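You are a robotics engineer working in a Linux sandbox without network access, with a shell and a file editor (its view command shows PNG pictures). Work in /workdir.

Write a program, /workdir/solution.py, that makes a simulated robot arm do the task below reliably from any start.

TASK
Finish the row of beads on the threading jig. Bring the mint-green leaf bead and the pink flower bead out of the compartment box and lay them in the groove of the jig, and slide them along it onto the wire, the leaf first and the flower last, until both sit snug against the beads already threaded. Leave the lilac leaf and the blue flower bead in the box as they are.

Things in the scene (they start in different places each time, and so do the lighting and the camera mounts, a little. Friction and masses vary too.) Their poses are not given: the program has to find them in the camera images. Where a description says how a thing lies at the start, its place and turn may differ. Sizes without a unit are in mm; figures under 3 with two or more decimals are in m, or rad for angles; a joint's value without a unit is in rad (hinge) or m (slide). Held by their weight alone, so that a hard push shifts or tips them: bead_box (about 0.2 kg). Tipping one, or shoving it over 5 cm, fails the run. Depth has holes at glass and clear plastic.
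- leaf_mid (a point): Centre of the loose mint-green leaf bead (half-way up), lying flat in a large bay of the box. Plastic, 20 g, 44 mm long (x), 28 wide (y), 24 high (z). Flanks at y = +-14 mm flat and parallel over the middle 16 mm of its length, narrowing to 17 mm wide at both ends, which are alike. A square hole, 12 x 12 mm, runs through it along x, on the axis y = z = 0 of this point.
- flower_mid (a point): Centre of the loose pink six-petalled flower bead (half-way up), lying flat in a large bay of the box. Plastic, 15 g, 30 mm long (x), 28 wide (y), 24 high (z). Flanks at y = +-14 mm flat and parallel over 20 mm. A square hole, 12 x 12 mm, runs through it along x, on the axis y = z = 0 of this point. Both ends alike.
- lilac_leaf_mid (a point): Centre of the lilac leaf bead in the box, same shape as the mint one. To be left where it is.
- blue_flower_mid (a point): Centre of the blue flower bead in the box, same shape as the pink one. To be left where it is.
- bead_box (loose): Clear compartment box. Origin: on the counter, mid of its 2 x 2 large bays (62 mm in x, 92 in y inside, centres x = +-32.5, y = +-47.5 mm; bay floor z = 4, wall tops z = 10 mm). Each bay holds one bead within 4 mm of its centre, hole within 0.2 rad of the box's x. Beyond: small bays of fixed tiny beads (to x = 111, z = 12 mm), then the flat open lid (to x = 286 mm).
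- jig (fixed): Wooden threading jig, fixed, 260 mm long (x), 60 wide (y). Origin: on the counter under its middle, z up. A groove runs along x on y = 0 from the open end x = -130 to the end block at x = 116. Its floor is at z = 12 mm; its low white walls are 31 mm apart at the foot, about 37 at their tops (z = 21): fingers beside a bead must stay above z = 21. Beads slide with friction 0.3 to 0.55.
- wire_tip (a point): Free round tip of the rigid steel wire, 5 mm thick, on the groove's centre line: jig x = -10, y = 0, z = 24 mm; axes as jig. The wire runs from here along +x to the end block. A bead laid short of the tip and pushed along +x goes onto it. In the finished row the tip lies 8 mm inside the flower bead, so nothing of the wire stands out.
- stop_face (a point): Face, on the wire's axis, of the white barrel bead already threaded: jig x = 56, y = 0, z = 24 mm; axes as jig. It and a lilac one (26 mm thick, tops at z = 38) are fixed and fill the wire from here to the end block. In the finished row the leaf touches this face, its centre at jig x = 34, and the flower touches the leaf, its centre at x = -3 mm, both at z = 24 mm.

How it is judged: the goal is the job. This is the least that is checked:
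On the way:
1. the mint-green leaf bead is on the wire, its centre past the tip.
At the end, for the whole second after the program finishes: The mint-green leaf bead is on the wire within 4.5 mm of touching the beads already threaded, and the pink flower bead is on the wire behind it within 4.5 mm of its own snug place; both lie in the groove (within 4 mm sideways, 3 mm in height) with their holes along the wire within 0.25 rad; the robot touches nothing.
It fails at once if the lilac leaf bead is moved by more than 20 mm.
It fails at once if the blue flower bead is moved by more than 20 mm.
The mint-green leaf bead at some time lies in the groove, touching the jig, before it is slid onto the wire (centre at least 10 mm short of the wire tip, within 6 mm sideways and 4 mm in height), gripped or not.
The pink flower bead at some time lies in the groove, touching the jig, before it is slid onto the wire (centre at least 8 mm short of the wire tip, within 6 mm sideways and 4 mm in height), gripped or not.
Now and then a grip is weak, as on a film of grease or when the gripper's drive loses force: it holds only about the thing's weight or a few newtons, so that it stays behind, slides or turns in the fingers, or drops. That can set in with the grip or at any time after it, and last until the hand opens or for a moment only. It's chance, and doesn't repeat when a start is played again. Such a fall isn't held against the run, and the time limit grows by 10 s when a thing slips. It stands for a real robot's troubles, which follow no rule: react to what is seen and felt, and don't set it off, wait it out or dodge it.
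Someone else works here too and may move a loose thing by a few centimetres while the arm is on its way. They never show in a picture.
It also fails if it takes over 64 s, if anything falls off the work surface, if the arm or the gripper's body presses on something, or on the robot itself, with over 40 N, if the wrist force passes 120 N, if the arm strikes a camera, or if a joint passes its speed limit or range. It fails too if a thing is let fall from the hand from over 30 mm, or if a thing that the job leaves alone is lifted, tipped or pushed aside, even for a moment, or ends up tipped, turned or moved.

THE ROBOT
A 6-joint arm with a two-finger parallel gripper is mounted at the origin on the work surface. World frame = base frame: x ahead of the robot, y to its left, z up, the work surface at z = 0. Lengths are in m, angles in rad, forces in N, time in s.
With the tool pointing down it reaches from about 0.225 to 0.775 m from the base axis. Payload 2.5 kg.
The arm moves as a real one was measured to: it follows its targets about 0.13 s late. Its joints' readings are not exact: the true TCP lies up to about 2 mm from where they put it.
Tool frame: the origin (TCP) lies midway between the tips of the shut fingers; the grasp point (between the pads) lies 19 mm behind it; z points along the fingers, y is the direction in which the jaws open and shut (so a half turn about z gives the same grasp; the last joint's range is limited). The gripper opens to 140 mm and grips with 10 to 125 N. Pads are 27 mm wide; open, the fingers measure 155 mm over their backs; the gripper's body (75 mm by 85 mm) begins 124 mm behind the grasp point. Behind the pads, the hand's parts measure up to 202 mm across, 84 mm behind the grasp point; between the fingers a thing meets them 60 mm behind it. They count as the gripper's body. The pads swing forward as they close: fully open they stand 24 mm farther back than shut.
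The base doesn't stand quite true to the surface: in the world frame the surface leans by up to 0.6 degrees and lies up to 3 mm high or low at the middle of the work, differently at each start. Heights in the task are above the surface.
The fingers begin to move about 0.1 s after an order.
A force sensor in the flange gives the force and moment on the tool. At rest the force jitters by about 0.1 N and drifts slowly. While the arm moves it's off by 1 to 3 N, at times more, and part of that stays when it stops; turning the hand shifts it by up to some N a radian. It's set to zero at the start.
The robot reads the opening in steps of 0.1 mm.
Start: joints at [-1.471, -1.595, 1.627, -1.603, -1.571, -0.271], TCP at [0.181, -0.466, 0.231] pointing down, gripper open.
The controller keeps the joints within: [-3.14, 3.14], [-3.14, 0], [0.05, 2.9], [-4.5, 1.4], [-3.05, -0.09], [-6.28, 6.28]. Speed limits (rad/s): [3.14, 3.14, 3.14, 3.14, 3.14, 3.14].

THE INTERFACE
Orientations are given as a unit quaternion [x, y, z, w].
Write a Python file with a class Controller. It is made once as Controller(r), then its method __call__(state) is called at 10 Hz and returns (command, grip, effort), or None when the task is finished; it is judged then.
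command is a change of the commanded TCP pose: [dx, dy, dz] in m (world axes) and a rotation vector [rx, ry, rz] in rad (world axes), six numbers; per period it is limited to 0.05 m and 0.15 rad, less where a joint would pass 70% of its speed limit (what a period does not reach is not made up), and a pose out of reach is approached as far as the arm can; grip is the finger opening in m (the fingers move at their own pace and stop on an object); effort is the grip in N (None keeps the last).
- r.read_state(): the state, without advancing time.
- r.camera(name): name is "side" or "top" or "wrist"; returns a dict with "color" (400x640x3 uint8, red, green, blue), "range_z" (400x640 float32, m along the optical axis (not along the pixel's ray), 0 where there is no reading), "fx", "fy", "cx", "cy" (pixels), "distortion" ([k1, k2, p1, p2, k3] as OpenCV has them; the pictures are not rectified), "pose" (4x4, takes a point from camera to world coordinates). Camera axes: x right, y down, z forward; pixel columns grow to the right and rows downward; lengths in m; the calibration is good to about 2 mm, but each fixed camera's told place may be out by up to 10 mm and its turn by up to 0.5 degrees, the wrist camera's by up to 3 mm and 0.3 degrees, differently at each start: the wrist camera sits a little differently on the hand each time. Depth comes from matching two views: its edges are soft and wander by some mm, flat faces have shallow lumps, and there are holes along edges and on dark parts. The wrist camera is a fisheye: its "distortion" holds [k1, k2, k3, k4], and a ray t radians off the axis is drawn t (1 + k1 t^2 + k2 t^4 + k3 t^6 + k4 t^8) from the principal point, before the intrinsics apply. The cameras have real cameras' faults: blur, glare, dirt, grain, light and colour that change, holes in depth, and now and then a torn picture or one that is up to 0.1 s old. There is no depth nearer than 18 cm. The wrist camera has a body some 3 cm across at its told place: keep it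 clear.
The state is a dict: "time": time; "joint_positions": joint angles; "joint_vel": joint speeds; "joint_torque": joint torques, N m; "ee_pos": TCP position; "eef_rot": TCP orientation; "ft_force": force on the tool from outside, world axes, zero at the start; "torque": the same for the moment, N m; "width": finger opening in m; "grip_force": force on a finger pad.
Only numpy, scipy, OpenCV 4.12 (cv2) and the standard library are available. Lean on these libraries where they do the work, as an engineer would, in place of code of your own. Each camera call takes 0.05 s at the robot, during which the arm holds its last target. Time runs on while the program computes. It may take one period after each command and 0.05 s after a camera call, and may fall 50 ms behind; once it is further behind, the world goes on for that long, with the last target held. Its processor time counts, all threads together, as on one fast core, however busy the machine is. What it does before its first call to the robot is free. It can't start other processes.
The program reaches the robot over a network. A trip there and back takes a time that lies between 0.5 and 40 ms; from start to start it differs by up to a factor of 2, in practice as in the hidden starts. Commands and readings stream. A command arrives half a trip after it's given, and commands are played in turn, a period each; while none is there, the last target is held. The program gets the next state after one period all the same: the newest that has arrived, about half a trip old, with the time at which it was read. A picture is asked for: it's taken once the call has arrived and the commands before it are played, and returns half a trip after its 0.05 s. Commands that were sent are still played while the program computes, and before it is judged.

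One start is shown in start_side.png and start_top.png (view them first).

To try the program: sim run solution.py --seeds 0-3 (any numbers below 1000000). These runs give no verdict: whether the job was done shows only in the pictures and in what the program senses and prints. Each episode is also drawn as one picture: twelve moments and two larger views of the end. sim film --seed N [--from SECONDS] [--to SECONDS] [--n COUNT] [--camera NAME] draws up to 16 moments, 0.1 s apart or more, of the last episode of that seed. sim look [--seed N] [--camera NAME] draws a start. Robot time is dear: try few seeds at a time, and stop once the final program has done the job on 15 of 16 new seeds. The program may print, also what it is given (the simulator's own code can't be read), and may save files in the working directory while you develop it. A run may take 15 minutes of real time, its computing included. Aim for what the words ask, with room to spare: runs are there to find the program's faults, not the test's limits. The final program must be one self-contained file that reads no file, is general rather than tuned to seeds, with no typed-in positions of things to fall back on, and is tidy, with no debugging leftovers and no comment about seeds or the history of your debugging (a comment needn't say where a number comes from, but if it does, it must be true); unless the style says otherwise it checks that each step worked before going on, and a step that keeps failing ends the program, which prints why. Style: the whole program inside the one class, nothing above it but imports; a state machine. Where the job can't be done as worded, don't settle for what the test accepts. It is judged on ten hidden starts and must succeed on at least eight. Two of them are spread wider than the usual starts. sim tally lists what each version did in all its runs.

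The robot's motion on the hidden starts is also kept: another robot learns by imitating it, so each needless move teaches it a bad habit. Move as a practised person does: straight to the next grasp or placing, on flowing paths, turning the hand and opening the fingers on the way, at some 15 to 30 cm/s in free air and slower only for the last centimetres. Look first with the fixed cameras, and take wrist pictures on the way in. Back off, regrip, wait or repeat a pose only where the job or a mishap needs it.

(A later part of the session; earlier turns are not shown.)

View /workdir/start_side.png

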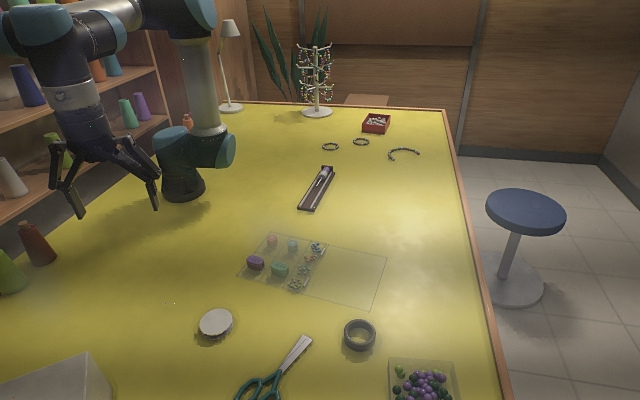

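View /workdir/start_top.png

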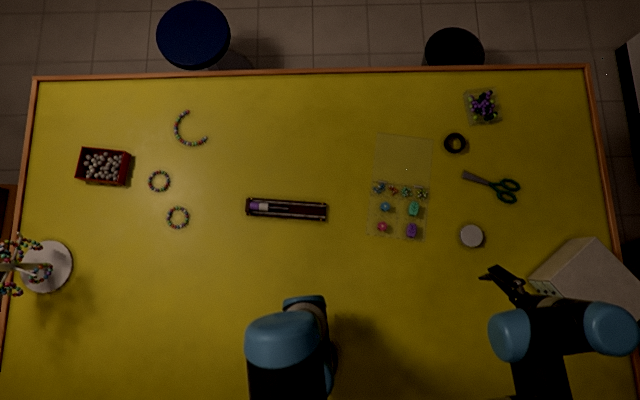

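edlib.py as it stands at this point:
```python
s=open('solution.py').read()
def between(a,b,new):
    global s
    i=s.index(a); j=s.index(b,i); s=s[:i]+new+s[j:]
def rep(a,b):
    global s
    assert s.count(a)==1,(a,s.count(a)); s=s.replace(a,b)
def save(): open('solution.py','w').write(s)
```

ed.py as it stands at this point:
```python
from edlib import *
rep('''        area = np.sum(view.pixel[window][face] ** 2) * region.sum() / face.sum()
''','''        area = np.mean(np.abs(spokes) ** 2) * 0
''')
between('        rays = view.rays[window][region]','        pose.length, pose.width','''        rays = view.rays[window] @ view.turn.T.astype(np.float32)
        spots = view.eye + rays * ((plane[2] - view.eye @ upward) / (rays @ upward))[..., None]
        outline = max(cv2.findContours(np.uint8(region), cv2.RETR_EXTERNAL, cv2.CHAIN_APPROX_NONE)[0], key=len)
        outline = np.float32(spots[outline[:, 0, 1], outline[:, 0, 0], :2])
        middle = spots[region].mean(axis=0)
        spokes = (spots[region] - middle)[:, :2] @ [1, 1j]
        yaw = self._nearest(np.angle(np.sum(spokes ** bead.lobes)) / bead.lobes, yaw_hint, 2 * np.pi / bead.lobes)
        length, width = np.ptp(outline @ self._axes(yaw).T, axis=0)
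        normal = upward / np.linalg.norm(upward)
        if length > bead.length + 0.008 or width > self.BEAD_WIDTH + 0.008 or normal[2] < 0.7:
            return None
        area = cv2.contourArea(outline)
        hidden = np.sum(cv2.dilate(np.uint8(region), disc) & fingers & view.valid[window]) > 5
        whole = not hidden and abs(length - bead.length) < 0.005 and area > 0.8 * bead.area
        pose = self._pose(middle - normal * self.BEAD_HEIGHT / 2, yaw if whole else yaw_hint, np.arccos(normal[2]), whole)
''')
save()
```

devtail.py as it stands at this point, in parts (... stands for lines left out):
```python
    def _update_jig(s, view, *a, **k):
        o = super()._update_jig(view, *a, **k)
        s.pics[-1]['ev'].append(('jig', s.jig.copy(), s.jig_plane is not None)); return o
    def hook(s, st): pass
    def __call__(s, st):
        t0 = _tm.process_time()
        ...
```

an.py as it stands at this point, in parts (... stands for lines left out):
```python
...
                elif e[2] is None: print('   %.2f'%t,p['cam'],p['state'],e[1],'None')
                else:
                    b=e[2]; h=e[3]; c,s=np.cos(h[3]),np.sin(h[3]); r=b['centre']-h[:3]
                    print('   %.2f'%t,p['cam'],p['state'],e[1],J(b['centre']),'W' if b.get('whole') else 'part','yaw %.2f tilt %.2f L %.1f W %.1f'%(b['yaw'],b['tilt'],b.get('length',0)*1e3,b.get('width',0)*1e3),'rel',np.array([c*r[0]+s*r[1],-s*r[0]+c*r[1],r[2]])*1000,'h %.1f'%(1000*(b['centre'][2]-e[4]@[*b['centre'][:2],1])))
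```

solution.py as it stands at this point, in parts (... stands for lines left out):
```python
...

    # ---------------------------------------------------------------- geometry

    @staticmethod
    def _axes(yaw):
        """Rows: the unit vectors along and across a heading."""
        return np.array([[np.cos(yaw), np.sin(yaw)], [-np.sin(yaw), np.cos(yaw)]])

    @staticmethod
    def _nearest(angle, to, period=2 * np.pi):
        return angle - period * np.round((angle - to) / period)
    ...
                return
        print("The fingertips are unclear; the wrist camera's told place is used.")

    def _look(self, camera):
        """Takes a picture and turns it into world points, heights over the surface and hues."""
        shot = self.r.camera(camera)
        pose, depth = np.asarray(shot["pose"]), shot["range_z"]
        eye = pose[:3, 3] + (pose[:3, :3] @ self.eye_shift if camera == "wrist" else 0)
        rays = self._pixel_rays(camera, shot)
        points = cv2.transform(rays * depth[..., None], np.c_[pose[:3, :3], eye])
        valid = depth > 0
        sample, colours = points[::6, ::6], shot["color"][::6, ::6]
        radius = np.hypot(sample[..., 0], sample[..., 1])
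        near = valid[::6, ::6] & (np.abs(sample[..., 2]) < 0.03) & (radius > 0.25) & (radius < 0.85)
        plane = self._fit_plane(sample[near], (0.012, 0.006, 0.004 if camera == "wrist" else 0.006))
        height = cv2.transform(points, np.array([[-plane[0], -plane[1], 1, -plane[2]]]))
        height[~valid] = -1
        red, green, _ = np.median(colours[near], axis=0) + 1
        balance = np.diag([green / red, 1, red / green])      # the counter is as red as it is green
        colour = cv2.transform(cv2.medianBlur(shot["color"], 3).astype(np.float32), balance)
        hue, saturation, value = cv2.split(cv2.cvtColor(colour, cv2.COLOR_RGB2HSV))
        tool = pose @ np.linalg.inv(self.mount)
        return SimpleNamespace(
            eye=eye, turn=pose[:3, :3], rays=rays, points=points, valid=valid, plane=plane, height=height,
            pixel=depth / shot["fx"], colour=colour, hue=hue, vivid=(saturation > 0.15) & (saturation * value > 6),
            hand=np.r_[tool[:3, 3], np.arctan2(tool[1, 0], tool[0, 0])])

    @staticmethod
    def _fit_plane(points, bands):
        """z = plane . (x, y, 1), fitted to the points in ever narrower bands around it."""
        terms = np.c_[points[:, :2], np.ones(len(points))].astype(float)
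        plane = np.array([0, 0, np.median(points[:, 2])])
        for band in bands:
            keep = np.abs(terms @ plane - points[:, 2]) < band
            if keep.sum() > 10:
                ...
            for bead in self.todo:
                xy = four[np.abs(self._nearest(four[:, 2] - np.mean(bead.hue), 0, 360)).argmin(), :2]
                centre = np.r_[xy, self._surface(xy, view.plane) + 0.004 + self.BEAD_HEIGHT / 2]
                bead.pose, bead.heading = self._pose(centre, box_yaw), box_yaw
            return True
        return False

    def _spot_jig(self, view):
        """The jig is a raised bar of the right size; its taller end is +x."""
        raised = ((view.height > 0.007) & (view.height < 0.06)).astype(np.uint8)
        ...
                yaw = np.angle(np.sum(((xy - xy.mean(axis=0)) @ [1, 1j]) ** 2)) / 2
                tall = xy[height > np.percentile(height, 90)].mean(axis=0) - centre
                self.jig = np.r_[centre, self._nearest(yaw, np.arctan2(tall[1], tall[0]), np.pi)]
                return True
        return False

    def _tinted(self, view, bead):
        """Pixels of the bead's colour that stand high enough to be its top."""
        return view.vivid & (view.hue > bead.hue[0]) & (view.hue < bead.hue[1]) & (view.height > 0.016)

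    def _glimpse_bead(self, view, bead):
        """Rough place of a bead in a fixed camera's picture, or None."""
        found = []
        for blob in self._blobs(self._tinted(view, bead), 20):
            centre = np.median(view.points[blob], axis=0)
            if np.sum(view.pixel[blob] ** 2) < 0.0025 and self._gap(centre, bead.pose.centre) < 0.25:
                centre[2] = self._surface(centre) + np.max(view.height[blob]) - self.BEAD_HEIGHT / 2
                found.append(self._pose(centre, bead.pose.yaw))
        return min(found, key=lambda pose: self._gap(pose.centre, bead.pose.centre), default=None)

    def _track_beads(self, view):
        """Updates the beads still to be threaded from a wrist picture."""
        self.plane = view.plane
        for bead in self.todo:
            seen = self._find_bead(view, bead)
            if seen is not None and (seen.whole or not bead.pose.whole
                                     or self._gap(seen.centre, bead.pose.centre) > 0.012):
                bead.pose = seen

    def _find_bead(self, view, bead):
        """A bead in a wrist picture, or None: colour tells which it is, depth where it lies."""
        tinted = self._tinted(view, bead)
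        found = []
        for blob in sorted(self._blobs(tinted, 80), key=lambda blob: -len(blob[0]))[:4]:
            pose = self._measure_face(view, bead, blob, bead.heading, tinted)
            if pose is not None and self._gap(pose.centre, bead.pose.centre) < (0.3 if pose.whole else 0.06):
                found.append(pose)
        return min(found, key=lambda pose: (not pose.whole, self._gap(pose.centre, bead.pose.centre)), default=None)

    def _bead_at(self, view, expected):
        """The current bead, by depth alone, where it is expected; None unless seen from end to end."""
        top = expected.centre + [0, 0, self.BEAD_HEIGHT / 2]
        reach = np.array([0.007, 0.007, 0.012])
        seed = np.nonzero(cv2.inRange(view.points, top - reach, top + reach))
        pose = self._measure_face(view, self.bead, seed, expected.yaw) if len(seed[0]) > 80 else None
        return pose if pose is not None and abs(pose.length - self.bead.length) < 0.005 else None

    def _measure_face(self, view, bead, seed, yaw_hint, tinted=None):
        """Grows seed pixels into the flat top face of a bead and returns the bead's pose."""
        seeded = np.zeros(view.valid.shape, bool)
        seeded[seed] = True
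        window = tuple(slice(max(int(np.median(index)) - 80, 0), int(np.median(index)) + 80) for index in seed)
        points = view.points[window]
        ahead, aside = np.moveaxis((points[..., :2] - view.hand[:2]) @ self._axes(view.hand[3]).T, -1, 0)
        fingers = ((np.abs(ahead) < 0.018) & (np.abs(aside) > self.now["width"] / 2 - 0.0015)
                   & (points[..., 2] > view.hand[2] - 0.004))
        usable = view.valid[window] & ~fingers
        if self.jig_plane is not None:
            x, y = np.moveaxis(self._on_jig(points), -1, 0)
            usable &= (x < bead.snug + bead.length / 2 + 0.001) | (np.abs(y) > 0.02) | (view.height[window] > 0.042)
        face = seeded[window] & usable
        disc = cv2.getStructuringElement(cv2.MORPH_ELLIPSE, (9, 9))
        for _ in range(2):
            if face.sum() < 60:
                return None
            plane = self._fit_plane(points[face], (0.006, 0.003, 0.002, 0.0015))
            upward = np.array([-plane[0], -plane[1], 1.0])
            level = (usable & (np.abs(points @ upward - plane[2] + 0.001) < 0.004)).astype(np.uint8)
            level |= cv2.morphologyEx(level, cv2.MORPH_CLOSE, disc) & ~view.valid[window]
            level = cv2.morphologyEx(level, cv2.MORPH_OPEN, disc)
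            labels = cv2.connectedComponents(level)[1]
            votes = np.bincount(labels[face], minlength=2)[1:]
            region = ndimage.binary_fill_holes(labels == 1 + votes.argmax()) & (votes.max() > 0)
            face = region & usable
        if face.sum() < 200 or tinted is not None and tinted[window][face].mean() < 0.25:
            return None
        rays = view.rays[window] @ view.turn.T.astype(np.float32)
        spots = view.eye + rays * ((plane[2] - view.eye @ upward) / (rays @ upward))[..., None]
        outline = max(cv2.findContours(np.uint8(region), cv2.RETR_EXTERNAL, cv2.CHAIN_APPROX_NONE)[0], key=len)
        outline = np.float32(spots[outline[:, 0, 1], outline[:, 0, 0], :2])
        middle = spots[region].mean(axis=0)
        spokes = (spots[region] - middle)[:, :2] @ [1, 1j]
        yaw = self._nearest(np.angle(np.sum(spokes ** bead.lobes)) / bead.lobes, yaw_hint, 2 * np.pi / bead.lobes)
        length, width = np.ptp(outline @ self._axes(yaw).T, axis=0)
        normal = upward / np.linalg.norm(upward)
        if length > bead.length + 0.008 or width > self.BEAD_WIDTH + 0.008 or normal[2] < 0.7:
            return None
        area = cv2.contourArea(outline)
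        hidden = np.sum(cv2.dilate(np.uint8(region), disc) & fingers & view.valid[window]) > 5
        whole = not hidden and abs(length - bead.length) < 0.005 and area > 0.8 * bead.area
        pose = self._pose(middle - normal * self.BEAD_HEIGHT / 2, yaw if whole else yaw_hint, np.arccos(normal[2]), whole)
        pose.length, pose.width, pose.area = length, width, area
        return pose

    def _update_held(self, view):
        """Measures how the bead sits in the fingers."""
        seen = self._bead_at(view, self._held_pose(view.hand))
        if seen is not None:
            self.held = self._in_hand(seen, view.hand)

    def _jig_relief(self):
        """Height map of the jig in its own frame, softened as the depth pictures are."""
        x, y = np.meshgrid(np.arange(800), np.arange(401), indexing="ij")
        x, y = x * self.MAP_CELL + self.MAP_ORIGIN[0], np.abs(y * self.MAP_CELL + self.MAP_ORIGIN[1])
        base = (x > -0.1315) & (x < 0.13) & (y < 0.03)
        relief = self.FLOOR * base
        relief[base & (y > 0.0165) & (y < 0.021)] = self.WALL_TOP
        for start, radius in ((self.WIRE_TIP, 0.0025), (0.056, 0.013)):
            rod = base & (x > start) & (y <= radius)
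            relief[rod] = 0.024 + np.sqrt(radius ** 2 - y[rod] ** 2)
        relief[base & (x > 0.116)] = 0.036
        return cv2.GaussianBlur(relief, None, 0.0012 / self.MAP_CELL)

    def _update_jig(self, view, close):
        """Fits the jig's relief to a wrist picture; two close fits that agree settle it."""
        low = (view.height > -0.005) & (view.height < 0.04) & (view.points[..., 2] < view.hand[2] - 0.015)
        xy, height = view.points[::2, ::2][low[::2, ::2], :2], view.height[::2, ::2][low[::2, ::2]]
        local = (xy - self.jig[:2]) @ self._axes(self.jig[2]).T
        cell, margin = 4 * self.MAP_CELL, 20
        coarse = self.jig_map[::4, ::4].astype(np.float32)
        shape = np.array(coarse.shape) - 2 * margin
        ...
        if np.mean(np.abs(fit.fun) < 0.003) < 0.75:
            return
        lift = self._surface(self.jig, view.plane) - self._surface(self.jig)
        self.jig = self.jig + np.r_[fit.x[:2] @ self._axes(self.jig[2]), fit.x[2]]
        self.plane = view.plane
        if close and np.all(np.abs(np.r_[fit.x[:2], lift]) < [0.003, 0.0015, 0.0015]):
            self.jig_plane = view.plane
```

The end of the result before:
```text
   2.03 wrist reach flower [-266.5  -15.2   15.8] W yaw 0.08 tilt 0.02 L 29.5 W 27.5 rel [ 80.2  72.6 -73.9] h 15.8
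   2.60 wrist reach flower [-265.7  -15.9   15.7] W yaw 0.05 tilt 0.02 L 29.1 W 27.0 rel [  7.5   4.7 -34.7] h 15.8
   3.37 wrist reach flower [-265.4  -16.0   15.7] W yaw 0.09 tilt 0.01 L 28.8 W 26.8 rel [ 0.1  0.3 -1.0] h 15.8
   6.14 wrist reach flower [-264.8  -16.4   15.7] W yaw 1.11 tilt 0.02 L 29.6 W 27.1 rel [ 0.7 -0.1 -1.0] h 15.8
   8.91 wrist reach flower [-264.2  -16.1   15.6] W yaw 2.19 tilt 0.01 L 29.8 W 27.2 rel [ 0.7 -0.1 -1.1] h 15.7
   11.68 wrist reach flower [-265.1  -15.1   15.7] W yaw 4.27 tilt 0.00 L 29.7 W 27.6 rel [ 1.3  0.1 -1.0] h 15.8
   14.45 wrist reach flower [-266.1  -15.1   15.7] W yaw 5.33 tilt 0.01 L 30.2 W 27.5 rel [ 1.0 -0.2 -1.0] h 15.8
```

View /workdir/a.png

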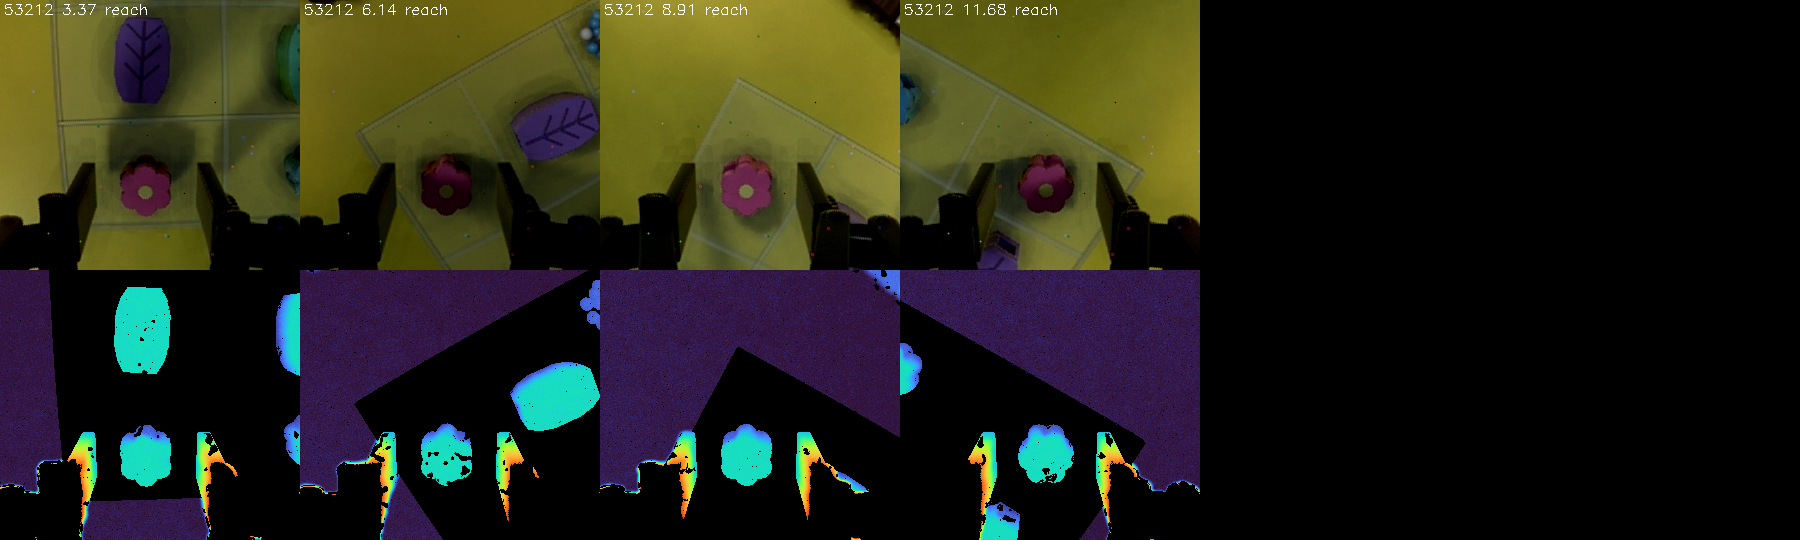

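```bash
cd /workdir; cat > ed.py <<'E'
from edlib import *
import edlib
old=edlib.s
vision_a=old[old.index('    @staticmethod\n    def _undistort'):old.index('    def _look(self')]
vision_b=old[old.index('    @staticmethod\n    def _fit_plane'):old.index('    def _tinted(self')]
vision_c=old[old.index('    def _jig_relief(self'):]
head='''from itertools import combinations, product
from types import SimpleNamespace

import cv2
import numpy as np
from scipy import ndimage
from scipy.optimize import least_squares
from scipy.spatial import cKDTree
from scipy.spatial.transform import Rotation


class Controller:
    """Threads the mint leaf, then the pink flower, onto the wire of the jig.

    A state machine. Each state is a generator that yields once a period and
    returns the name of the next state:

        survey -> (reach -> grip -> carry -> lay -> slide -> release) x 2 -> leave

    A lost bead leads to `search`. One that has fallen on its side, or cannot be
    gripped by its flanks where it lies, is moved to a free place by `park`.
    Poses of the hand are (x, y, z, yaw); it points down except while parking.
    """

    DT = 0.1
    MAX_MISHAPS = 9                      # per bead
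    MAX_STATE_TIME = 12.0

    # Motion.
    SPEED, CLIMB, TURN = 0.26, 0.15, 1.2
    ACCEL, TURN_ACCEL = 0.55, 3.0
    SLIDE_SPEED = 0.07
    CRUISE = 0.06                        # fingertips over the surface when travelling
    TOPPLE = 1.0                         # lean of the hand that tips a bead from its side onto its face

    # Hand.
    OPEN, SHUT = 0.056, 0.012
    EFFORT = 25.0
    PAD_GIVE = 6e-5                      # the opening reads this much less per newton of grip
    PAD_CORNERS = ((0.0135, -0.07, -0.024), (0.0135, 0.07, -0.024))   # tool frame, fully open
    BITE = 0.011                         # fingertips below the top of a gripped bead

    # Beads and jig.
    BEAD_WIDTH, BEAD_HEIGHT = 0.028, 0.024
    FLOOR, WALL_TOP, WIRE_TIP = 0.012, 0.021, -0.010
    MAP_ORIGIN, MAP_CELL = (-0.2, -0.1), 0.0005

    def __init__(self, r):
        cv2.setNumThreads(1)
        self.r = r
        self.todo = [
            SimpleNamespace(name="leaf", hue=(115, 192), length=0.044, area=0.00109, lobes=2, snug=0.034),
            SimpleNamespace(name="flower", hue=(298, 360), length=0.030, area=0.00060, lobes=6, snug=-0.003),
        ]
        for bead in self.todo:
            bead.pose = bead.heading = None      # heading: the expected direction of its hole
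            bead.fallen = bead.on_side = False
        self.jig_map = self._jig_relief()
        self.rays = {}
        self.eye_shift = np.zeros(3)     # correction of the wrist camera's place, camera axes
        self.mount = np.eye(4)           # wrist camera in the tool frame
        self.overview = None             # the fixed camera's view of the start
        self.plane = None                # surface: z = plane . (x, y, 1)
        self.jig = None                  # x, y, yaw
        self.jig_plane = None            # the surface at the jig, once the jig is measured closely
        self.grasp = None                # how the bead is to be gripped
        self.held = None                 # the gripped bead relative to the hand
        self.calm = np.zeros(3)          # force reading with the bead touching nothing
        self.touched = False             # the last slide ended against something
        self.mishaps = 0
        self.now = self.cmd = None
        self.vel = np.zeros(4)
        self.lean = self.lean_rate = 0.0
        self.opening = self.OPEN
        self.resting = 0                 # periods since the commanded pose last moved
        self.state, self.since = "survey", 0.0
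        self.run = self._survey()

    def __call__(self, state):
        self.now = state
        if self.cmd is None or self.resting > 5 and self.state in ("reach", "carry", "search"):
            self.cmd = self._hand()      # the arm does not make up what a period failed to reach
        if state["time"] - self.since > self.MAX_STATE_TIME:
            self._enter(self._fail("the step takes too long"))
        place, attitude = self.cmd[:3].copy(), self._attitude()
        while self.state not in ("done", "failed"):
            try:
                next(self.run)
            except StopIteration as stop:
                self._enter(stop.value)
                continue
            step = np.r_[self.cmd[:3] - place, (self._attitude() * attitude.inv()).as_rotvec()]
            self.resting = 0 if np.abs(step).max() > 1e-5 else self.resting + 1
            return step, self.opening, self.EFFORT
        return None

    @property
    def bead(self):
        return self.todo[0]

    def _enter(self, state):
        self.state, self.since, self.resting = state, self.now["time"], 0
        if state not in ("done", "failed"):
            self.run = getattr(self, "_" + state)()

    def _fail(self, why):
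        print(f"Stopped in '{self.state}': {why}.")
        return "failed"

    def _mishap(self, what, remedy):
        """Names the state that deals with a mishap, or gives up after too many."""
        self.mishaps += 1
        if self.mishaps > self.MAX_MISHAPS:
            return self._fail(f"too many mishaps with the {self.bead.name}, the last: {what}")
        print(f"{self.now['time']:.1f} s, {self.bead.name}: {what}.")
        return remedy

    def _lost(self, what):
        self._note_put_down()
        self.bead.fallen = True
        return self._mishap(what, "search")

    def _note_put_down(self):
        """Notes where the bead left the hand, and which way its hole pointed."""
        self.bead.pose = self._held_pose(self._hand())
        self.bead.heading, self.bead.on_side = self.bead.pose.yaw, False

    def _next_bead(self):
        self.todo.pop(0)
        self.mishaps = 0
        return "reach" if self.todo else "leave"

    # ------------------------------------------------------------------ states

    def _survey(self):
        """Finds the beads and the jig roughly, with a fixed camera."""
        self._calibrate_wrist()
        for camera in ("top", "top", "side", "top", "side", "top"):
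            view = self._look(camera)
            if self.bead.pose is None:
                self._spot_beads(view)
            if self.jig is None:
                self._spot_jig(view)
            if self.bead.pose is not None and self.jig is not None:
                self.overview, self.plane = view, view.plane
                return "reach"
            yield
        return self._fail("the box of beads or the jig is not to be seen")

    def _reach(self):
        """Flies to the bead, tracks it on the way in and lowers the fingers around it."""
        bead, views, sure = self.bead, [], False
        self.grasp = SimpleNamespace(turn=0.0, shift=0.0, lift=0.0, opening=self.OPEN)
        clear, calm = self._clear_height(), self._force()[2]
        while True:
            goal = self._grasp_pose()
            top = goal[2] + self.BITE - self.grasp.lift
            over = self._hand()[2] > top + 0.006
            if over:
                self.opening, calm = self.grasp.opening, self._force()[2]
            elif sure and self._force()[2] - calm > 10:
                self._halt()
                return self._mishap("a finger landed on something", "search")
            if sure and abs(self._hand()[2] - goal[2]) < 0.004 and self._gap(goal) < 0.001:
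                return "grip"
            wary = self.mishaps > 0 and sure and self.cmd[2] < top + 0.006
            clear = self._arc(goal, max(top + 0.014, self._surface(goal) + 0.042), clear,
                              land=sure and self.now["width"] < self.grasp.opening + 0.002,
                              climb=0.035 if wary else None)
            yield
            near = self._gap(goal, self._hand()) < 0.02
            first = not views and not bead.pose.whole and self._gap(goal) < 0.09
            if sure or not (near or first) or self.now["width"] < self.OPEN - 0.005:
                continue
            last = bead.pose
            views.append(self._look("wrist"))
            self._track_beads(views[-1])
            sure = near and bead.pose is not last and self._agree(last, bead.pose)
            if sure:
                if self._seated(bead.pose, 0.0025):
                    return self._next_bead()
                self.grasp = self._plan_grasp(views[-2:])
                if self.grasp is None:
                    return self._fail(f"there is no room for the fingers around the {bead.name}")
                self.opening = self.grasp.opening
            elif len(views) > 7:
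                return self._mishap("not clearly seen from above", "search")

    def _grip(self):
        """Closes the fingers and tells from the opening which faces of the bead they hold."""
        bead, goal = self.bead, self._grasp_pose()
        self.opening = self.SHUT
        width = self.now["width"]
        for tick in range(15):
            self._steer(goal)
            yield
            width, last = self.now["width"], width
            if tick >= 2 and abs(width - last) < 0.0005:
                break
        if self._empty():
            return self._mishap("the fingers closed on nothing", "search")
        self.held = self._in_hand(bead.pose, self.cmd)
        size = width + self.PAD_GIVE * self.now["grip_force"]
        if self._on_wire(bead.pose):
            self.calm = self._force()
            return "slide"
        if size < self.BEAD_HEIGHT + 0.0015:
            bead.fallen, bead.on_side, bead.heading = True, True, self.cmd[3] + np.pi / 2
            bead.pose = self._pose(bead.pose.centre, bead.heading)
            yield from self._let_go(self.grasp.opening)
            return self._mishap("gripped by its top and bottom", "reach")
        if not bead.pose.flat:
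            return self._mishap("lies on its side", "park")
        if self.grasp.turn:
            return self._mishap("no room beside its flanks", "park")
        if bead.lobes > 2 and size > self.BEAD_WIDTH + 0.0012:
            bead.heading = bead.pose.yaw = bead.pose.yaw + 2 * np.pi / bead.lobes
            yield from self._let_go(self.grasp.opening)
            return self._mishap("gripped across the wrong petals", "reach")
        self.calm = self._force()
        return "slide" if self._in_groove(bead.pose) else "carry"

    def _carry(self):
        """Brings the bead over the groove, measuring the jig and the bead in the hand."""
        clear, sure, looks = self._clear_height(), False, 0
        while not self._empty():
            goal = self._groove_pose(self._lay_x())
            near = self._gap(goal, self._hand()) < 0.02
            first = not looks and self.jig_plane is None and self._gap(goal) < 0.07
            if not sure and (near or first) and self._hand()[2] > self._surface(goal) + 0.04:
                looks += 1
                view = self._look("wrist")
                self._update_held(view)
                if self.jig_plane is None:
                    self._update_jig(view, near)
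                sure = near and self.jig_plane is not None
                if not sure and looks > 12:
                    return self._fail("the groove cannot be made out")
                goal = self._groove_pose(self._lay_x())
            hover = goal[2] + 0.022
            clear = self._arc(goal + [0, 0, 0.002, 0], hover, clear, land=sure)
            yield
            if sure and self.cmd[2] < hover - 0.002 and self._gap(goal) < 0.001:
                return "lay"
        return self._lost("slipped out of the fingers")

    def _lay(self):
        """Lowers the bead until it touches the floor of the groove."""
        goal = self._groove_pose(self._lay_x())
        yield from self._touch_down(goal)
        if self._empty():
            return self._lost("slipped out of the fingers")
        if self.held.tilt > 0.07 or self.cmd[2] - goal[2] > 0.002:
            self.touched = False
            return self._mishap("not level in the groove", "release")
        self.cmd[2] = max(self.cmd[2], goal[2] - 0.001)
        return "slide"

    def _slide(self):
        """Slides the bead along the groove and onto the wire until it meets the row."""
        end = self._groove_pose(self.bead.snug)
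        along, across = self._axes(self.jig[2])
        slope = self.jig_plane[:2] @ along
        while not self._empty():
            force = self._force() - self.calm
            left, short = (end - self.cmd)[:2] @ along, (end - self._hand())[:2] @ along
            self.touched = -force[:2] @ along > (3.5 if short < 0.004 else 12)
            if self.touched or left < -0.005:
                self.vel[:] = 0
                self.cmd[:2] -= along * (short - left)
                return "release"
            speed = min(np.clip(5 * left, 0.006, self.SLIDE_SPEED), self.vel[:2] @ along + 0.035)
            rub = force[:2] @ across
            give = np.clip(0.0005 * (rub - np.clip(rub, -3, 3)), -0.003, 0.003)
            rise = np.clip(0.0002 * (force[2] - 1.5), -0.001, 0.003)
            self.vel = np.r_[speed * along + give * across, speed * slope + rise, 0.0]
            self.cmd = self.cmd + self.vel * self.DT
            yield
        return self._lost("stayed behind in the groove")

    def _release(self):
        """Lets go and checks that the bead sits snug on the wire."""
        bead = self.bead
        self._note_put_down()
        yield from self._let_go(self.OPEN)
        for _ in range(3):
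            seen = self._bead_at(self._look("wrist"), bead.pose)
            if seen is not None:
                break
            yield
        else:
            bead.fallen = True
            return self._mishap("not seen after letting go", "search")
        bead.pose = seen
        if self._seated(seen, 0.0035 if self.touched else 0.0025):
            return self._next_bead()
        self.grasp = SimpleNamespace(turn=0.0, shift=0.0, lift=0.0, opening=self.OPEN)
        between = self._in_groove(seen) and self._gap(seen.centre) < 0.008
        return self._mishap("not yet snug on the wire", "grip" if between else "reach")

    def _park(self):
        """Sets the bead down on a free place, tipping it onto its face if it is on its side."""
        held, xy = self.held, self._free_place()
        if xy is None:
            return self._fail("there is no free place to set the bead down")
        lean = 0.0 if self.bead.pose.flat else self.TOPPLE
        below = held.below * np.cos(lean) + (self.BEAD_HEIGHT / 2 - held.ahead) * np.sin(lean)
        yaw = np.arctan2(xy[1], xy[0]) + np.pi / 2
        goal = np.r_[xy, self._surface(xy) + below, self._nearest(yaw, self.cmd[3]) if lean else self.cmd[3]]
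        hover, clear = self._surface(xy) + 0.05, self._clear_height()
        while not self._empty() and np.abs(np.r_[self._gap(goal), goal[3] - self.cmd[3], lean - self.lean]).max() > 0.001:
            clear = self._arc(goal, hover, clear, land=False, lean=lean if self.cmd[2] > hover - 0.005 else 0.0)
            yield
        yield from self._touch_down(goal + [0, 0, 0.002, 0], depth=0.006)
        if self._empty():
            return self._lost("slipped out of the fingers")
        self._note_put_down()
        if lean:
            self.bead.heading += np.pi / 2
        yield from self._let_go(self.OPEN)
        while self.lean > 0.001:
            self._steer(np.r_[xy, hover, goal[3]])
            yield
        return "reach"

    def _search(self):
        """Looks for a lost bead: from over its last known place, then from farther off."""
        bead = self.bead
        place, clear = bead.pose.centre, self._clear_height()
        for back, height in ((0.0, self.CRUISE), (0.07, 0.16)):
            xy = place[:2] - back * self._axes(self.cmd[3])[0]
            goal = np.r_[xy, self._surface(xy) + height, self.cmd[3]]
            cameras, tick = ["wrist", "wrist", "top", "side"], 0
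            while cameras:
                if self._hand()[2] > self._surface(self.cmd) + 0.035:
                    self.opening = self.OPEN
                clear = self._arc(goal, goal[2], clear, land=False)
                yield
                tick += 1
                arrived = np.linalg.norm((goal - self._hand())[:3]) < 0.01
                if self.now["width"] > self.OPEN - 0.005 and self.lean < 0.001 and (arrived or tick % 3 == 0):
                    camera = cameras.pop(0) if arrived else "wrist"
                    view = self._look(camera)
                    seen = self._find_bead(view, bead) if camera == "wrist" else self._glimpse_bead(view, bead)
                    if seen is not None and (seen.whole or self._gap(seen.centre, place) > 0.01):
                        bead.pose = seen
                        return "reach"
        return self._fail(f"the {bead.name} is nowhere to be seen in a pose that can be gripped")

    def _leave(self):
        """Lifts the hand clear of the finished row."""
        goal = self.cmd + [0, 0, 0.05, 0]
        while goal[2] - self._hand()[2] > 0.003:
            self._steer(goal)
            yield
        print("Both beads are on the wire.")
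        return "done"

    # ---------------------------------------------------------------- geometry

    @staticmethod
    def _axes(yaw):
        """Rows: the unit vectors along and across a heading."""
        return np.array([[np.cos(yaw), np.sin(yaw)], [-np.sin(yaw), np.cos(yaw)]])

    @staticmethod
    def _nearest(angle, to, period=2 * np.pi):
        return angle - period * np.round((angle - to) / period)

    @staticmethod
    def _pose(centre, yaw, tilt=0.0, whole=False, flat=True, length=None):
        """A bead's pose. It is `whole` if nothing of the bead was hidden, `flat` if it lies on a face."""
        return SimpleNamespace(centre=centre, yaw=yaw, tilt=tilt, whole=whole, flat=flat, length=length)

    @staticmethod
    def _agree(one, other):
        return (one.whole and other.whole and one.flat == other.flat
                and np.linalg.norm(one.centre - other.centre) < 0.003)

    def _hand(self):
        jaw = Rotation.from_quat(self.now["eef_rot"]).as_matrix()[:, 1]
        yaw = np.arctan2(jaw[0], -jaw[1])
        return np.r_[self.now["ee_pos"], yaw if self.cmd is None else self._nearest(yaw, self.cmd[3])]

    def _attitude(self):
        return Rotation.from_euler("ZY", [self.cmd[3], -self.lean])

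    def _force(self):
        return np.asarray(self.now["ft_force"])

    def _empty(self):
        return self.now["width"] < self.SHUT + 0.003

    def _gap(self, goal, start=None):
        """Level distance to the goal, by default from the commanded pose."""
        return np.linalg.norm(goal[:2] - (self.cmd if start is None else start)[:2])

    def _surface(self, point, plane=None):
        return (self.plane if plane is None else plane) @ np.r_[point[:2], 1.0]

    def _on_jig(self, point):
        return (point[..., :2] - self.jig[:2]) @ self._axes(self.jig[2]).T

    def _low_in_groove(self, pose):
        if self.jig_plane is None:
            return False
        x, y = self._on_jig(pose.centre)
        rise = pose.centre[2] - self._surface(pose.centre, self.jig_plane) - self.FLOOR - self.BEAD_HEIGHT / 2
        return -0.12 < x < 0.04 and abs(y) < 0.004 and rise < 0.005

    def _on_wire(self, pose):
        return self._low_in_groove(pose) and self._on_jig(pose.centre)[0] > self.WIRE_TIP - self.bead.length / 2 + 0.003

    def _in_groove(self, pose):
        skew = self._nearest(pose.yaw - self.jig[2], 0, np.pi)
        return self._on_wire(pose) or self._low_in_groove(pose) and pose.flat and abs(skew) < 0.25 and pose.tilt < 0.1

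    def _seated(self, pose, slack):
        return self._on_wire(pose) and self._on_jig(pose.centre)[0] > self.bead.snug - slack

    def _lay_x(self):
        return self.WIRE_TIP - self.bead.length / 2 - 0.014

    def _groove_pose(self, x):
        """The hand's pose with the held bead on the floor of the groove at jig x."""
        xy = self.jig[:2] + (x - self.held.ahead) * self._axes(self.jig[2])[0]
        z = self._surface(xy, self.jig_plane) + self.FLOOR + self.held.below
        return np.r_[xy, z, self._nearest(self.jig[2], self.cmd[3])]

    def _in_hand(self, pose, hand):
        """Where a bead's centre is ahead of and under the fingertips, and its lowest point below them."""
        ahead = self._axes(hand[3])[0] @ (pose.centre - hand[:3])[:2]
        drop = hand[2] - pose.centre[2]
        height = self.BEAD_HEIGHT if pose.flat else self.BEAD_WIDTH
        below = drop + (height + self.bead.length * np.sin(max(pose.tilt - 0.02, 0))) / 2
        return SimpleNamespace(ahead=ahead, drop=drop, below=below, tilt=pose.tilt)

    def _held_pose(self, hand):
        centre = hand[:3] + np.r_[self.held.ahead * self._axes(hand[3])[0], -self.held.drop]
        return self._pose(centre, hand[3] - self.grasp.turn, self.held.tilt)

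    # ---------------------------------------------------------------- grasping

    def _grasp_pose(self, grasp=None):
        """The hand's pose at the bead; of the two like ones, that with the least turning on to the jig."""
        pose, grasp = self.bead.pose, grasp or self.grasp
        xy, yaw = pose.centre[:2], self._nearest(self.jig[2], self.cmd[3])
        if self._in_groove(pose) and not grasp.turn:
            xy = xy - self._on_jig(xy)[1] * self._axes(yaw)[1]
        else:
            yaw = self._nearest(pose.yaw + grasp.turn, (self.cmd[3] + yaw) / 2, np.pi)
        top = pose.centre[2] + (self.BEAD_HEIGHT if pose.flat else self.BEAD_WIDTH) / 2
        shift = grasp.shift * self._axes(pose.yaw + grasp.turn)[0]
        return np.r_[xy + shift, top - self.BITE + grasp.lift, yaw]

    def _plan_grasp(self, views):
        """The plainest grasp that leaves the fingers clear of everything around the bead, or None."""
        bead, pose = self.bead, self.bead.pose
        clutter = []
        for view in views:
            beside = cv2.dilate(np.uint8(view.fingers | self._tinted(view, bead)), np.ones((5, 5), np.uint8)) == 0
            beside &= cv2.inRange(view.points, pose.centre - [0.06, 0.06, 0.004], pose.centre + 0.06) > 0
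            clutter.append(view.points[cv2.morphologyEx(np.uint8(beside), cv2.MORPH_OPEN, np.ones((4, 4))) > 0])
        clutter = np.vstack(clutter)
        turns = [0.0]
        if pose.flat and not self._on_wire(pose):
            turns += [np.pi / 2] if bead.lobes == 2 else [np.pi / 2, np.pi / 3, -np.pi / 3]
        plays = (0.012, 0.007) if self.mishaps else (self.OPEN - self.BEAD_WIDTH, 0.012, 0.007)
        best, fewest = None, 60
        for turn, play, lift, shift in product(turns, plays, (0, 0.003), (0, -0.004, 0.004, -0.008, 0.008)):
            span = self.BEAD_WIDTH if pose.flat and not turn else pose.length + 0.002
            grasp = SimpleNamespace(turn=turn, shift=shift, lift=lift,
                                    opening=span + play + self.BEAD_HEIGHT * np.sin(max(pose.tilt - 0.05, 0)))
            hand = self._grasp_pose(grasp)
            ahead, aside = np.abs((clutter[:, :2] - hand[:2]) @ self._axes(hand[3]).T).T
            hits = np.sum((ahead < 0.0155) & (aside > span / 2 + 0.002) & (aside < grasp.opening / 2 + 0.009)
                          & (clutter[:, 2] > hand[2] - 0.002))
            if hits < 5:
                return grasp
            if hits < fewest:
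                best, fewest = grasp, hits
        return best

    def _free_place(self):
        """The bare patch of counter nearest to the jig's open end, or None."""
        view = self.overview
        taken = cv2.medianBlur(np.uint8(np.abs(view.height) > 0.006), 5) > 0
        rays = view.rays[taken] @ view.turn.T
        taken = cKDTree((view.eye - rays * (view.eye[2] / rays[:, 2:]))[::3, :2])
        mouth = self.jig[:2] - 0.13 * self._axes(self.jig[2])[0]
        places = mouth + np.array(list(product(np.arange(-0.25, 0.26, 0.02), repeat=2)))
        radius = np.linalg.norm(places, axis=1)
        places = places[(radius > 0.36) & (radius < 0.64) & (taken.query(places)[0] > 0.075)]
        return min(places, key=lambda place: self._gap(place, mouth), default=None)

    # ------------------------------------------------------------------ motion

    def _halt(self):
        """Stops a descent at the height that the hand has reached."""
        self.vel[:] = 0
        self.cmd[2] = self._hand()[2]

    def _clear_height(self):
        """How high the hand must come before it may move sideways."""
        return min(self.cmd[2] + (0.03 if self.mishaps else 0.018), self._surface(self.cmd) + 0.041)

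    def _pace(self, error, speed, top, accel):
        """The next period's velocity toward a goal, limited, and braking in time."""
        distance, notch = np.linalg.norm(error), accel * self.DT
        braking = notch * (np.sqrt(0.25 + 2 * distance / (notch * self.DT)) - 0.5)
        change = error * min(top, braking, distance / self.DT) / max(distance, 1e-9) - speed
        return speed + change * min(1.0, 1.3 * notch / max(np.linalg.norm(change), 1e-9))

    def _steer(self, goal, climb=None, lean=0.0):
        """Moves the commanded pose one period toward the goal; turn and travel end together."""
        error = goal - self.cmd
        gap, angle = self._gap(goal), abs(error[3])
        time = max(gap / self.SPEED, angle / self.TURN, self.DT)
        self.vel = np.r_[self._pace(error[:2], self.vel[:2], min(self.SPEED, 0.02 + gap / time), self.ACCEL),
                         self._pace(error[2], self.vel[2], climb or self.CLIMB, self.ACCEL),
                         self._pace(error[3], self.vel[3], min(self.TURN, 0.15 + angle / time), self.TURN_ACCEL)]
        self.lean_rate = self._pace(lean - self.lean, self.lean_rate, 0.7, 2.0)
        self.cmd = self.cmd + self.vel * self.DT
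        self.lean += self.lean_rate * self.DT

    def _arc(self, goal, hover, clear, land, climb=None, lean=0.0):
        """One period of a flight: up to `clear`, across, down to `hover`, and on if `land`.

        Returns the height that is still to be cleared.
        """
        gap = self._gap(goal)
        cruise = max(self._surface(goal) + self.CRUISE, hover)
        glide = np.clip(self.cmd[2] - cruise, 0, 0.35 * max(gap - 0.06, 0))
        aim = goal.copy()
        if not (land and gap < 0.005 and abs(goal[3] - self.cmd[3]) < 0.05):
            aim[2] = hover + (cruise - hover) * min(gap / 0.06, 1) + glide
            if self.cmd[2] < clear:
                aim = np.r_[self.cmd[:2], max(aim[2], clear + 0.005), self.cmd[3]]
        self._steer(aim, climb, lean)
        return clear if self.cmd[2] < clear else -np.inf

    def _touch_down(self, goal, depth=0.003):
        """Lowers the held bead to the goal, and up to `depth` beyond, until it is felt to touch."""
        free = [self._force()]
        while self.cmd[2] > goal[2] - depth and not self._empty():
            above = self._hand()[2] - goal[2]
            self.calm = np.median(free[-5:], axis=0)
            if (self._force() - self.calm)[2] > (3 if above < 0.002 else 8):
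                break
            if above > 0.002:
                free.append(self._force())
            sink = np.clip(6 * (self.cmd[2] - goal[2]), 0.005, 0.1)
            self._steer(goal - [0, 0, depth + 0.001, 0], sink, self.lean)
            yield
        self._halt()

    def _let_go(self, opening):
        """Opens the fingers and waits until they are off the bead."""
        self.opening, enough = opening, min(self.now["width"] + 0.008, opening - 0.001)
        while self.now["width"] < enough:
            yield

    # ------------------------------------------------------------------ vision

'''
look='''    def _look(self, camera):
        """Takes a picture and turns it into world points, heights over the surface and hues."""
        shot = self.r.camera(camera)
        pose, depth = np.asarray(shot["pose"]), shot["range_z"]
        eye = pose[:3, 3] + (pose[:3, :3] @ self.eye_shift if camera == "wrist" else 0)
        rays = self._pixel_rays(camera, shot)
        points = cv2.transform(rays * depth[..., None], np.c_[pose[:3, :3], eye])
        valid = depth > 0
        sample, colours = points[::6, ::6], shot["color"][::6, ::6]
        radius = np.hypot(sample[..., 0], sample[..., 1])
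        near = valid[::6, ::6] & (np.abs(sample[..., 2]) < 0.03) & (radius > 0.25) & (radius < 0.85)
        plane = self._fit_plane(sample[near], (0.012, 0.006, 0.004 if camera == "wrist" else 0.006))
        height = cv2.transform(points, np.array([[-plane[0], -plane[1], 1, -plane[2]]]))
        height[~valid] = -1
        red, green, _ = np.median(colours[near], axis=0) + 1
        balance = np.diag([green / red, 1, red / green])      # the counter is as red as it is green
        colour = cv2.transform(cv2.medianBlur(shot["color"], 3).astype(np.float32), balance)
        hue, saturation, value = cv2.split(cv2.cvtColor(colour, cv2.COLOR_RGB2HSV))
        view = SimpleNamespace(eye=eye, turn=pose[:3, :3], rays=rays, points=points, valid=valid, plane=plane,
                               height=height, pixel=depth / shot["fx"], colour=colour, hue=hue,
                               vivid=(saturation > 0.15) & (saturation * value > 6))
        if camera == "wrist":
            tool = pose @ np.linalg.inv(self.mount)
            ahead, aside, beyond = cv2.split(cv2.transform(points, np.linalg.inv(tool)[:3]))
            view.hand = np.r_[tool[:3, 3], np.arctan2(tool[1, 0], tool[0, 0])]
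            view.fingers = (valid & (np.abs(ahead) < 0.018) & (beyond < 0.004)
                            & (np.abs(aside) > self.now["width"] / 2 - 0.0015))
        return view

'''
beads='''    def _tinted(self, view, bead):
        """Pixels of the bead's colour that stand high enough to be part of it."""
        return view.vivid & (view.hue > bead.hue[0]) & (view.hue < bead.hue[1]) & (view.height > 0.014)

    def _glimpse_bead(self, view, bead):
        """Rough place of a bead in a fixed camera's picture, or None."""
        found = []
        for blob in self._blobs(self._tinted(view, bead), 20):
            centre, top = np.median(view.points[blob], axis=0), np.percentile(view.height[blob], 90)
            if np.sum(view.pixel[blob] ** 2) < 0.0025 and top > 0.02 and self._gap(centre, bead.pose.centre) < 0.25:
                centre[2] = self._surface(centre) + top - self.BEAD_HEIGHT / 2
                found.append(self._pose(centre, bead.pose.yaw))
        return min(found, key=lambda pose: self._gap(pose.centre, bead.pose.centre), default=None)

    def _track_beads(self, view):
        """Updates the beads still to be threaded from a wrist picture."""
        self.plane = view.plane
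        for bead in self.todo:
            seen = self._find_bead(view, bead)
            if seen is not None and (seen.whole or not bead.pose.whole
                                     or self._gap(seen.centre, bead.pose.centre) > 0.012):
                bead.pose = seen

    def _find_bead(self, view, bead):
        """A bead in a wrist picture, or None: colour tells which it is, depth where it lies."""
        tinted = self._tinted(view, bead) & ~view.fingers
        closed = cv2.morphologyEx(np.uint8(tinted), cv2.MORPH_CLOSE, np.ones((5, 5), np.uint8))
        found = []
        for blob in sorted(self._blobs(closed, 120), key=lambda blob: -len(blob[0]))[:3]:
            blob = tuple(index[tinted[blob]] for index in blob)
            pose = None if bead.on_side else self._measure_face(view, bead, blob, bead.heading, tinted)
            if bead.fallen and (pose is None or not pose.whole):
                pose = self._measure_lump(view, bead, blob) or pose
            if pose is not None and self._gap(pose.centre, bead.pose.centre) < (0.3 if pose.whole else 0.06):
                found.append(pose)
        return min(found, default=None,
                   key=lambda pose: (not pose.whole, not pose.flat, self._gap(pose.centre, bead.pose.centre)))

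    def _bead_at(self, view, expected):
        """The current bead, by depth alone, where it is expected; None unless seen from end to end."""
        top = expected.centre + [0, 0, self.BEAD_HEIGHT / 2]
        reach = np.array([0.007, 0.007, 0.012])
        seed = np.nonzero(cv2.inRange(view.points, top - reach, top + reach))
        pose = self._measure_face(view, self.bead, seed, expected.yaw) if len(seed[0]) > 80 else None
        return pose if pose is not None and abs(pose.length - self.bead.length) < 0.005 else None

    def _update_held(self, view):
        """Measures how the bead sits in the fingers."""
        seen = self._bead_at(view, self._held_pose(view.hand))
        if seen is not None:
            self.held = self._in_hand(seen, view.hand)

    def _measure_face(self, view, bead, seed, heading, tinted=None):
        """Grows seed pixels into the flat top face of a bead and returns the bead's pose, or None."""
        seeded = np.zeros(view.valid.shape, bool)
        seeded[seed] = True
        window = tuple(slice(max(int(np.median(index)) - 70, 0), int(np.median(index)) + 70) for index in seed)
        points, hue = view.points[window], view.hue[window]
        other_bead = view.vivid[window] & (hue > 110) & ((hue < bead.hue[0] - 8) | (hue > bead.hue[1] + 8))
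        usable = view.valid[window] & ~view.fingers[window]
        usable &= cv2.morphologyEx(np.uint8(other_bead), cv2.MORPH_OPEN, np.ones((7, 7), np.uint8)) == 0
        if self.jig_plane is not None:
            x, y = np.moveaxis(self._on_jig(points), -1, 0)
            row = (x > bead.snug + bead.length / 2 + 0.001) & (np.abs(y) < 0.02) & (view.height[window] < 0.042)
            usable &= ~row
        face = seeded[window] & usable
        disc = cv2.getStructuringElement(cv2.MORPH_ELLIPSE, (9, 9))
        for _ in range(2):
            if face.sum() < 60:
                return None
            plane = self._fit_plane(points[face], (0.006, 0.003, 0.002, 0.0015))
            upward = np.array([-plane[0], -plane[1], 1.0])
            level = np.uint8(usable & (np.abs(points @ upward - plane[2] + 0.001) < 0.004))
            level |= cv2.morphologyEx(level, cv2.MORPH_CLOSE, disc) & ~view.valid[window]
            labels = cv2.connectedComponents(cv2.morphologyEx(level, cv2.MORPH_OPEN, disc))[1]
            votes = np.bincount(labels[face], minlength=2)[1:]
            region = ndimage.binary_fill_holes(labels == 1 + votes.argmax()) & (votes.max() > 0)
            face = region & usable
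        if face.sum() < 200 or tinted is not None and tinted[window][face].mean() < 0.25:
            return None
        rays = view.rays[window] @ np.float32(view.turn.T)
        spots = view.eye + rays * ((plane[2] - view.eye @ upward) / (rays @ upward))[..., None]
        outline = max(cv2.findContours(np.uint8(region), cv2.RETR_EXTERNAL, cv2.CHAIN_APPROX_NONE)[0], key=len)
        outline = np.float32(spots[outline[:, 0, 1], outline[:, 0, 0], :2])
        middle = spots[region].mean(axis=0)
        spokes = (spots[region] - middle)[:, :2] @ [1, 1j]
        yaw = self._nearest(np.angle(np.sum(spokes ** bead.lobes)) / bead.lobes, heading, 2 * np.pi / bead.lobes)
        length, width = np.ptp(outline @ self._axes(yaw).T, axis=0)
        normal = upward / np.linalg.norm(upward)
        if length > bead.length + 0.008 or width > self.BEAD_WIDTH + 0.008 or normal[2] < 0.7:
            return None
        hidden = np.sum(cv2.dilate(np.uint8(region), disc) & view.fingers[window]) > 5
        rough = np.mean(np.abs(points[face] @ upward - plane[2]) > 0.0015) > 0.3
        whole = (not hidden and not rough and abs(length - bead.length) < 0.005
                 and cv2.contourArea(outline) > 0.8 * bead.area * normal[2])
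        return self._pose(middle - normal * self.BEAD_HEIGHT / 2, yaw if whole else heading,
                          np.arccos(normal[2]), whole, length=length)

    def _measure_lump(self, view, bead, blob):
        """Pose of a bead that is not on a face, or None. A hand at its yaw grips it lengthwise."""
        mask = np.zeros(view.valid.shape, np.uint8)
        mask[blob] = 1
        if np.any(cv2.dilate(mask, np.ones((13, 13), np.uint8)) & view.fingers):
            return None
        points = view.points[blob]
        top = np.percentile(points[:, 2], 95)
        centre, length, width, yaw = self._rectangle(points[points[:, 2] > top - 0.013, :2])
        if not (0.02 < width < 0.036 and 0.024 < length < bead.length + 0.006) or top < self._surface(centre) + 0.024:
            return None
        yaw = self._nearest(yaw, bead.heading, np.pi / 2) if bead.on_side else yaw + np.pi / 2
        return self._pose(np.r_[centre, top - self.BEAD_WIDTH / 2], yaw, whole=True, flat=False, length=length)

'''
edlib.s=head+vision_a+look+vision_b+beads+vision_c
rep('''box_yaw), box_yaw
            return True
        return False
''','''box_yaw), box_yaw
            return
''')
rep('''np.pi)]
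                return True
        return False
''','''np.pi)]
                return
''')
rep('''        self.jig = self.jig + np.r_[fit.x[:2] @ self._axes(self.jig[2]), fit.x[2]]
        self.plane = view.plane
        if close and np.all(np.abs(np.r_[fit.x[:2], lift]) < [0.003, 0.0015, 0.0015]):
            self.jig_plane = view.plane
''','''        if close and np.all(np.abs(np.r_[fit.x[:2], lift]) < [0.003, 0.0015, 0.0015]):
            self.jig_plane = view.plane
            fit.x[0] /= 2                # few edges tell the place lengthwise, so the two fits are averaged
        self.jig = self.jig + np.r_[fit.x[:2] @ self._axes(self.jig[2]), fit.x[2]]
        self.plane = view.plane
''')
save()
E
python3 ed.py; sed -i "s/b.get('length',0)\*1e3/(b.get('length') or 0)*1e3/; s/'W' if b.get('whole') else 'part'/('W' if b.get('flat',1) else 'LUMP') if b.get('whole') else 'part'/" an.py
python3 - <<'E'
t=open('devtail.py').read()
t=t.replace("    def hook(s, st): pass","""    def _plan_grasp(s, v):
        g = super()._plan_grasp(v)
        if g is None or s.mishaps or g.opening < .055 or g.shift or g.lift: print('   plan', g and {k: round(float(x), 3) for k, x in vars(g).items()})
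        return g
    def hook(s, st): pass""")
open('devtail.py','w').write(t)
E
cat solution.py devtail.py > dev.py; sim run dev.py --seeds 10-17
```

```text
seed 10: ran (17.83 s)
  peaks (forces smoothed over 0.04 s; joint_speed as a share of its limit): {'wrist_N': 13.07, 'joint_speed': 0.55}
  printed:
    Both beads are on the wire.
    tag 59863 eye [ 0.6 -0.9 -0.5]  reach@0.0 grip@2.5 carry@2.9 lay@5.1 slide@6.2 release@8.6 reach@8.8 grip@11.2 carry@11.7 lay@13.4 slide@14.1 release@15.5 leave@15.7 done@16.4
seed 11: ran (18.27 s)
  peaks (forces smoothed over 0.04 s; joint_speed as a share of its limit): {'wrist_N': 9.53, 'joint_speed': 0.21}
  printed:
    Both beads are on the wire.
    tag 55452 eye [-2.6 -1.6 -0.1]  reach@0.0 grip@2.0 carry@2.4 lay@5.0 slide@5.7 release@7.9 reach@8.1 grip@11.1 carry@11.5 lay@13.7 slide@14.4 release@16.0 leave@16.2 done@16.8
seed 12: ran (17.12 s)
  peaks (forces smoothed over 0.04 s; joint_speed as a share of its limit): {'wrist_N': 8.04, 'joint_speed': 0.29}
  printed:
    Both beads are on the wire.
    tag 50832 eye [-1.1  0.7  2.3]  reach@0.0 grip@3.0 carry@3.4 lay@5.2 slide@6.0 release@8.2 reach@8.3 grip@10.5 carry@10.9 lay@12.6 slide@13.3 release@14.8 leave@15.0 done@15.7
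seed 13: ran (18.12 s)
  peaks (forces smoothed over 0.04 s; joint_speed as a share of its limit): {'wrist_N': 14.3, 'joint_speed': 0.21}
  printed:
    Both beads are on the wire.
    tag 61183 eye [-3.3  0.2  2.7]  reach@0.0 grip@2.6 carry@3.0 lay@5.4 slide@6.0 release@8.0 reach@8.2 grip@11.1 carry@11.5 lay@13.7 slide@14.4 release@15.8 leave@16.0 done@16.7
seed 14: ran (18.07 s)
  peaks (forces smoothed over 0.04 s; joint_speed as a share of its limit): {'wrist_N': 7.16, 'joint_speed': 0.42}
  printed:
    Both beads are on the wire.
    tag 54441 eye [-2.1 -1.   1.5]  reach@0.0 grip@2.1 carry@2.5 lay@5.2 slide@5.8 release@8.0 reach@8.2 grip@11.0 carry@11.4 lay@13.6 slide@14.2 release@15.7 leave@15.9 done@16.6
seed 15: ran (17.8 s)
  peaks (forces smoothed over 0.04 s; joint_speed as a share of its limit): {'wrist_N': 10.3, 'joint_speed': 0.37}
  printed:
    Both beads are on the wire.
    tag 53513 eye [1.3 0.  3. ]  reach@0.0 grip@3.2 carry@3.6 lay@5.4 slide@6.5 release@8.9 reach@9.1 grip@11.2 carry@11.6 lay@13.3 slide@13.9 release@15.5 leave@15.7 done@16.3
seed 16: ran (18.34 s)
  peaks (forces smoothed over 0.04 s; joint_speed as a share of its limit): {'wrist_N': 5.65, 'joint_speed': 0.27}
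  printed:
    Both beads are on the wire.
    tag 51573 eye [-1.2 -1.6  2.2]  reach@0.0 grip@3.0 carry@3.4 lay@5.3 slide@5.9 release@8.1 reach@8.3 grip@11.3 carry@11.7 lay@13.9 slide@14.5 release@16.0 leave@16.2 done@16.9
seed 17: ran (17.93 s)
  peaks (forces smoothed over 0.04 s; joint_speed as a share of its limit): {'wrist_N': 11.21, 'joint_speed': 0.48}
  printed:
    Both beads are on the wire.
    tag 49415 eye [-1.1  1.5  3.5]  reach@0.0 grip@2.9 carry@3.3 lay@5.3 slide@6.0 release@8.2 reach@8.4 grip@11.0 carry@11.4 lay@13.3 slide@14.0 release@15.6 leave@15.8 done@16.5
seed 10 drawn, picture: /workdir/pics/film_22_10.png
seed 11 drawn, picture: /workdir/pics/film_22_11.png
seed 12 drawn, picture: /workdir/pics/film_22_12.png
seed 13 drawn, picture: /workdir/pics/film_22_13.png
seed 14 drawn, picture: /workdir/pics/film_22_14.png
seed 15 drawn, picture: /workdir/pics/film_22_15.png
seed 16 drawn, picture: /workdir/pics/film_22_16.png
seed 17 drawn, picture: /workdir/pics/film_22_17.png
8 run
```

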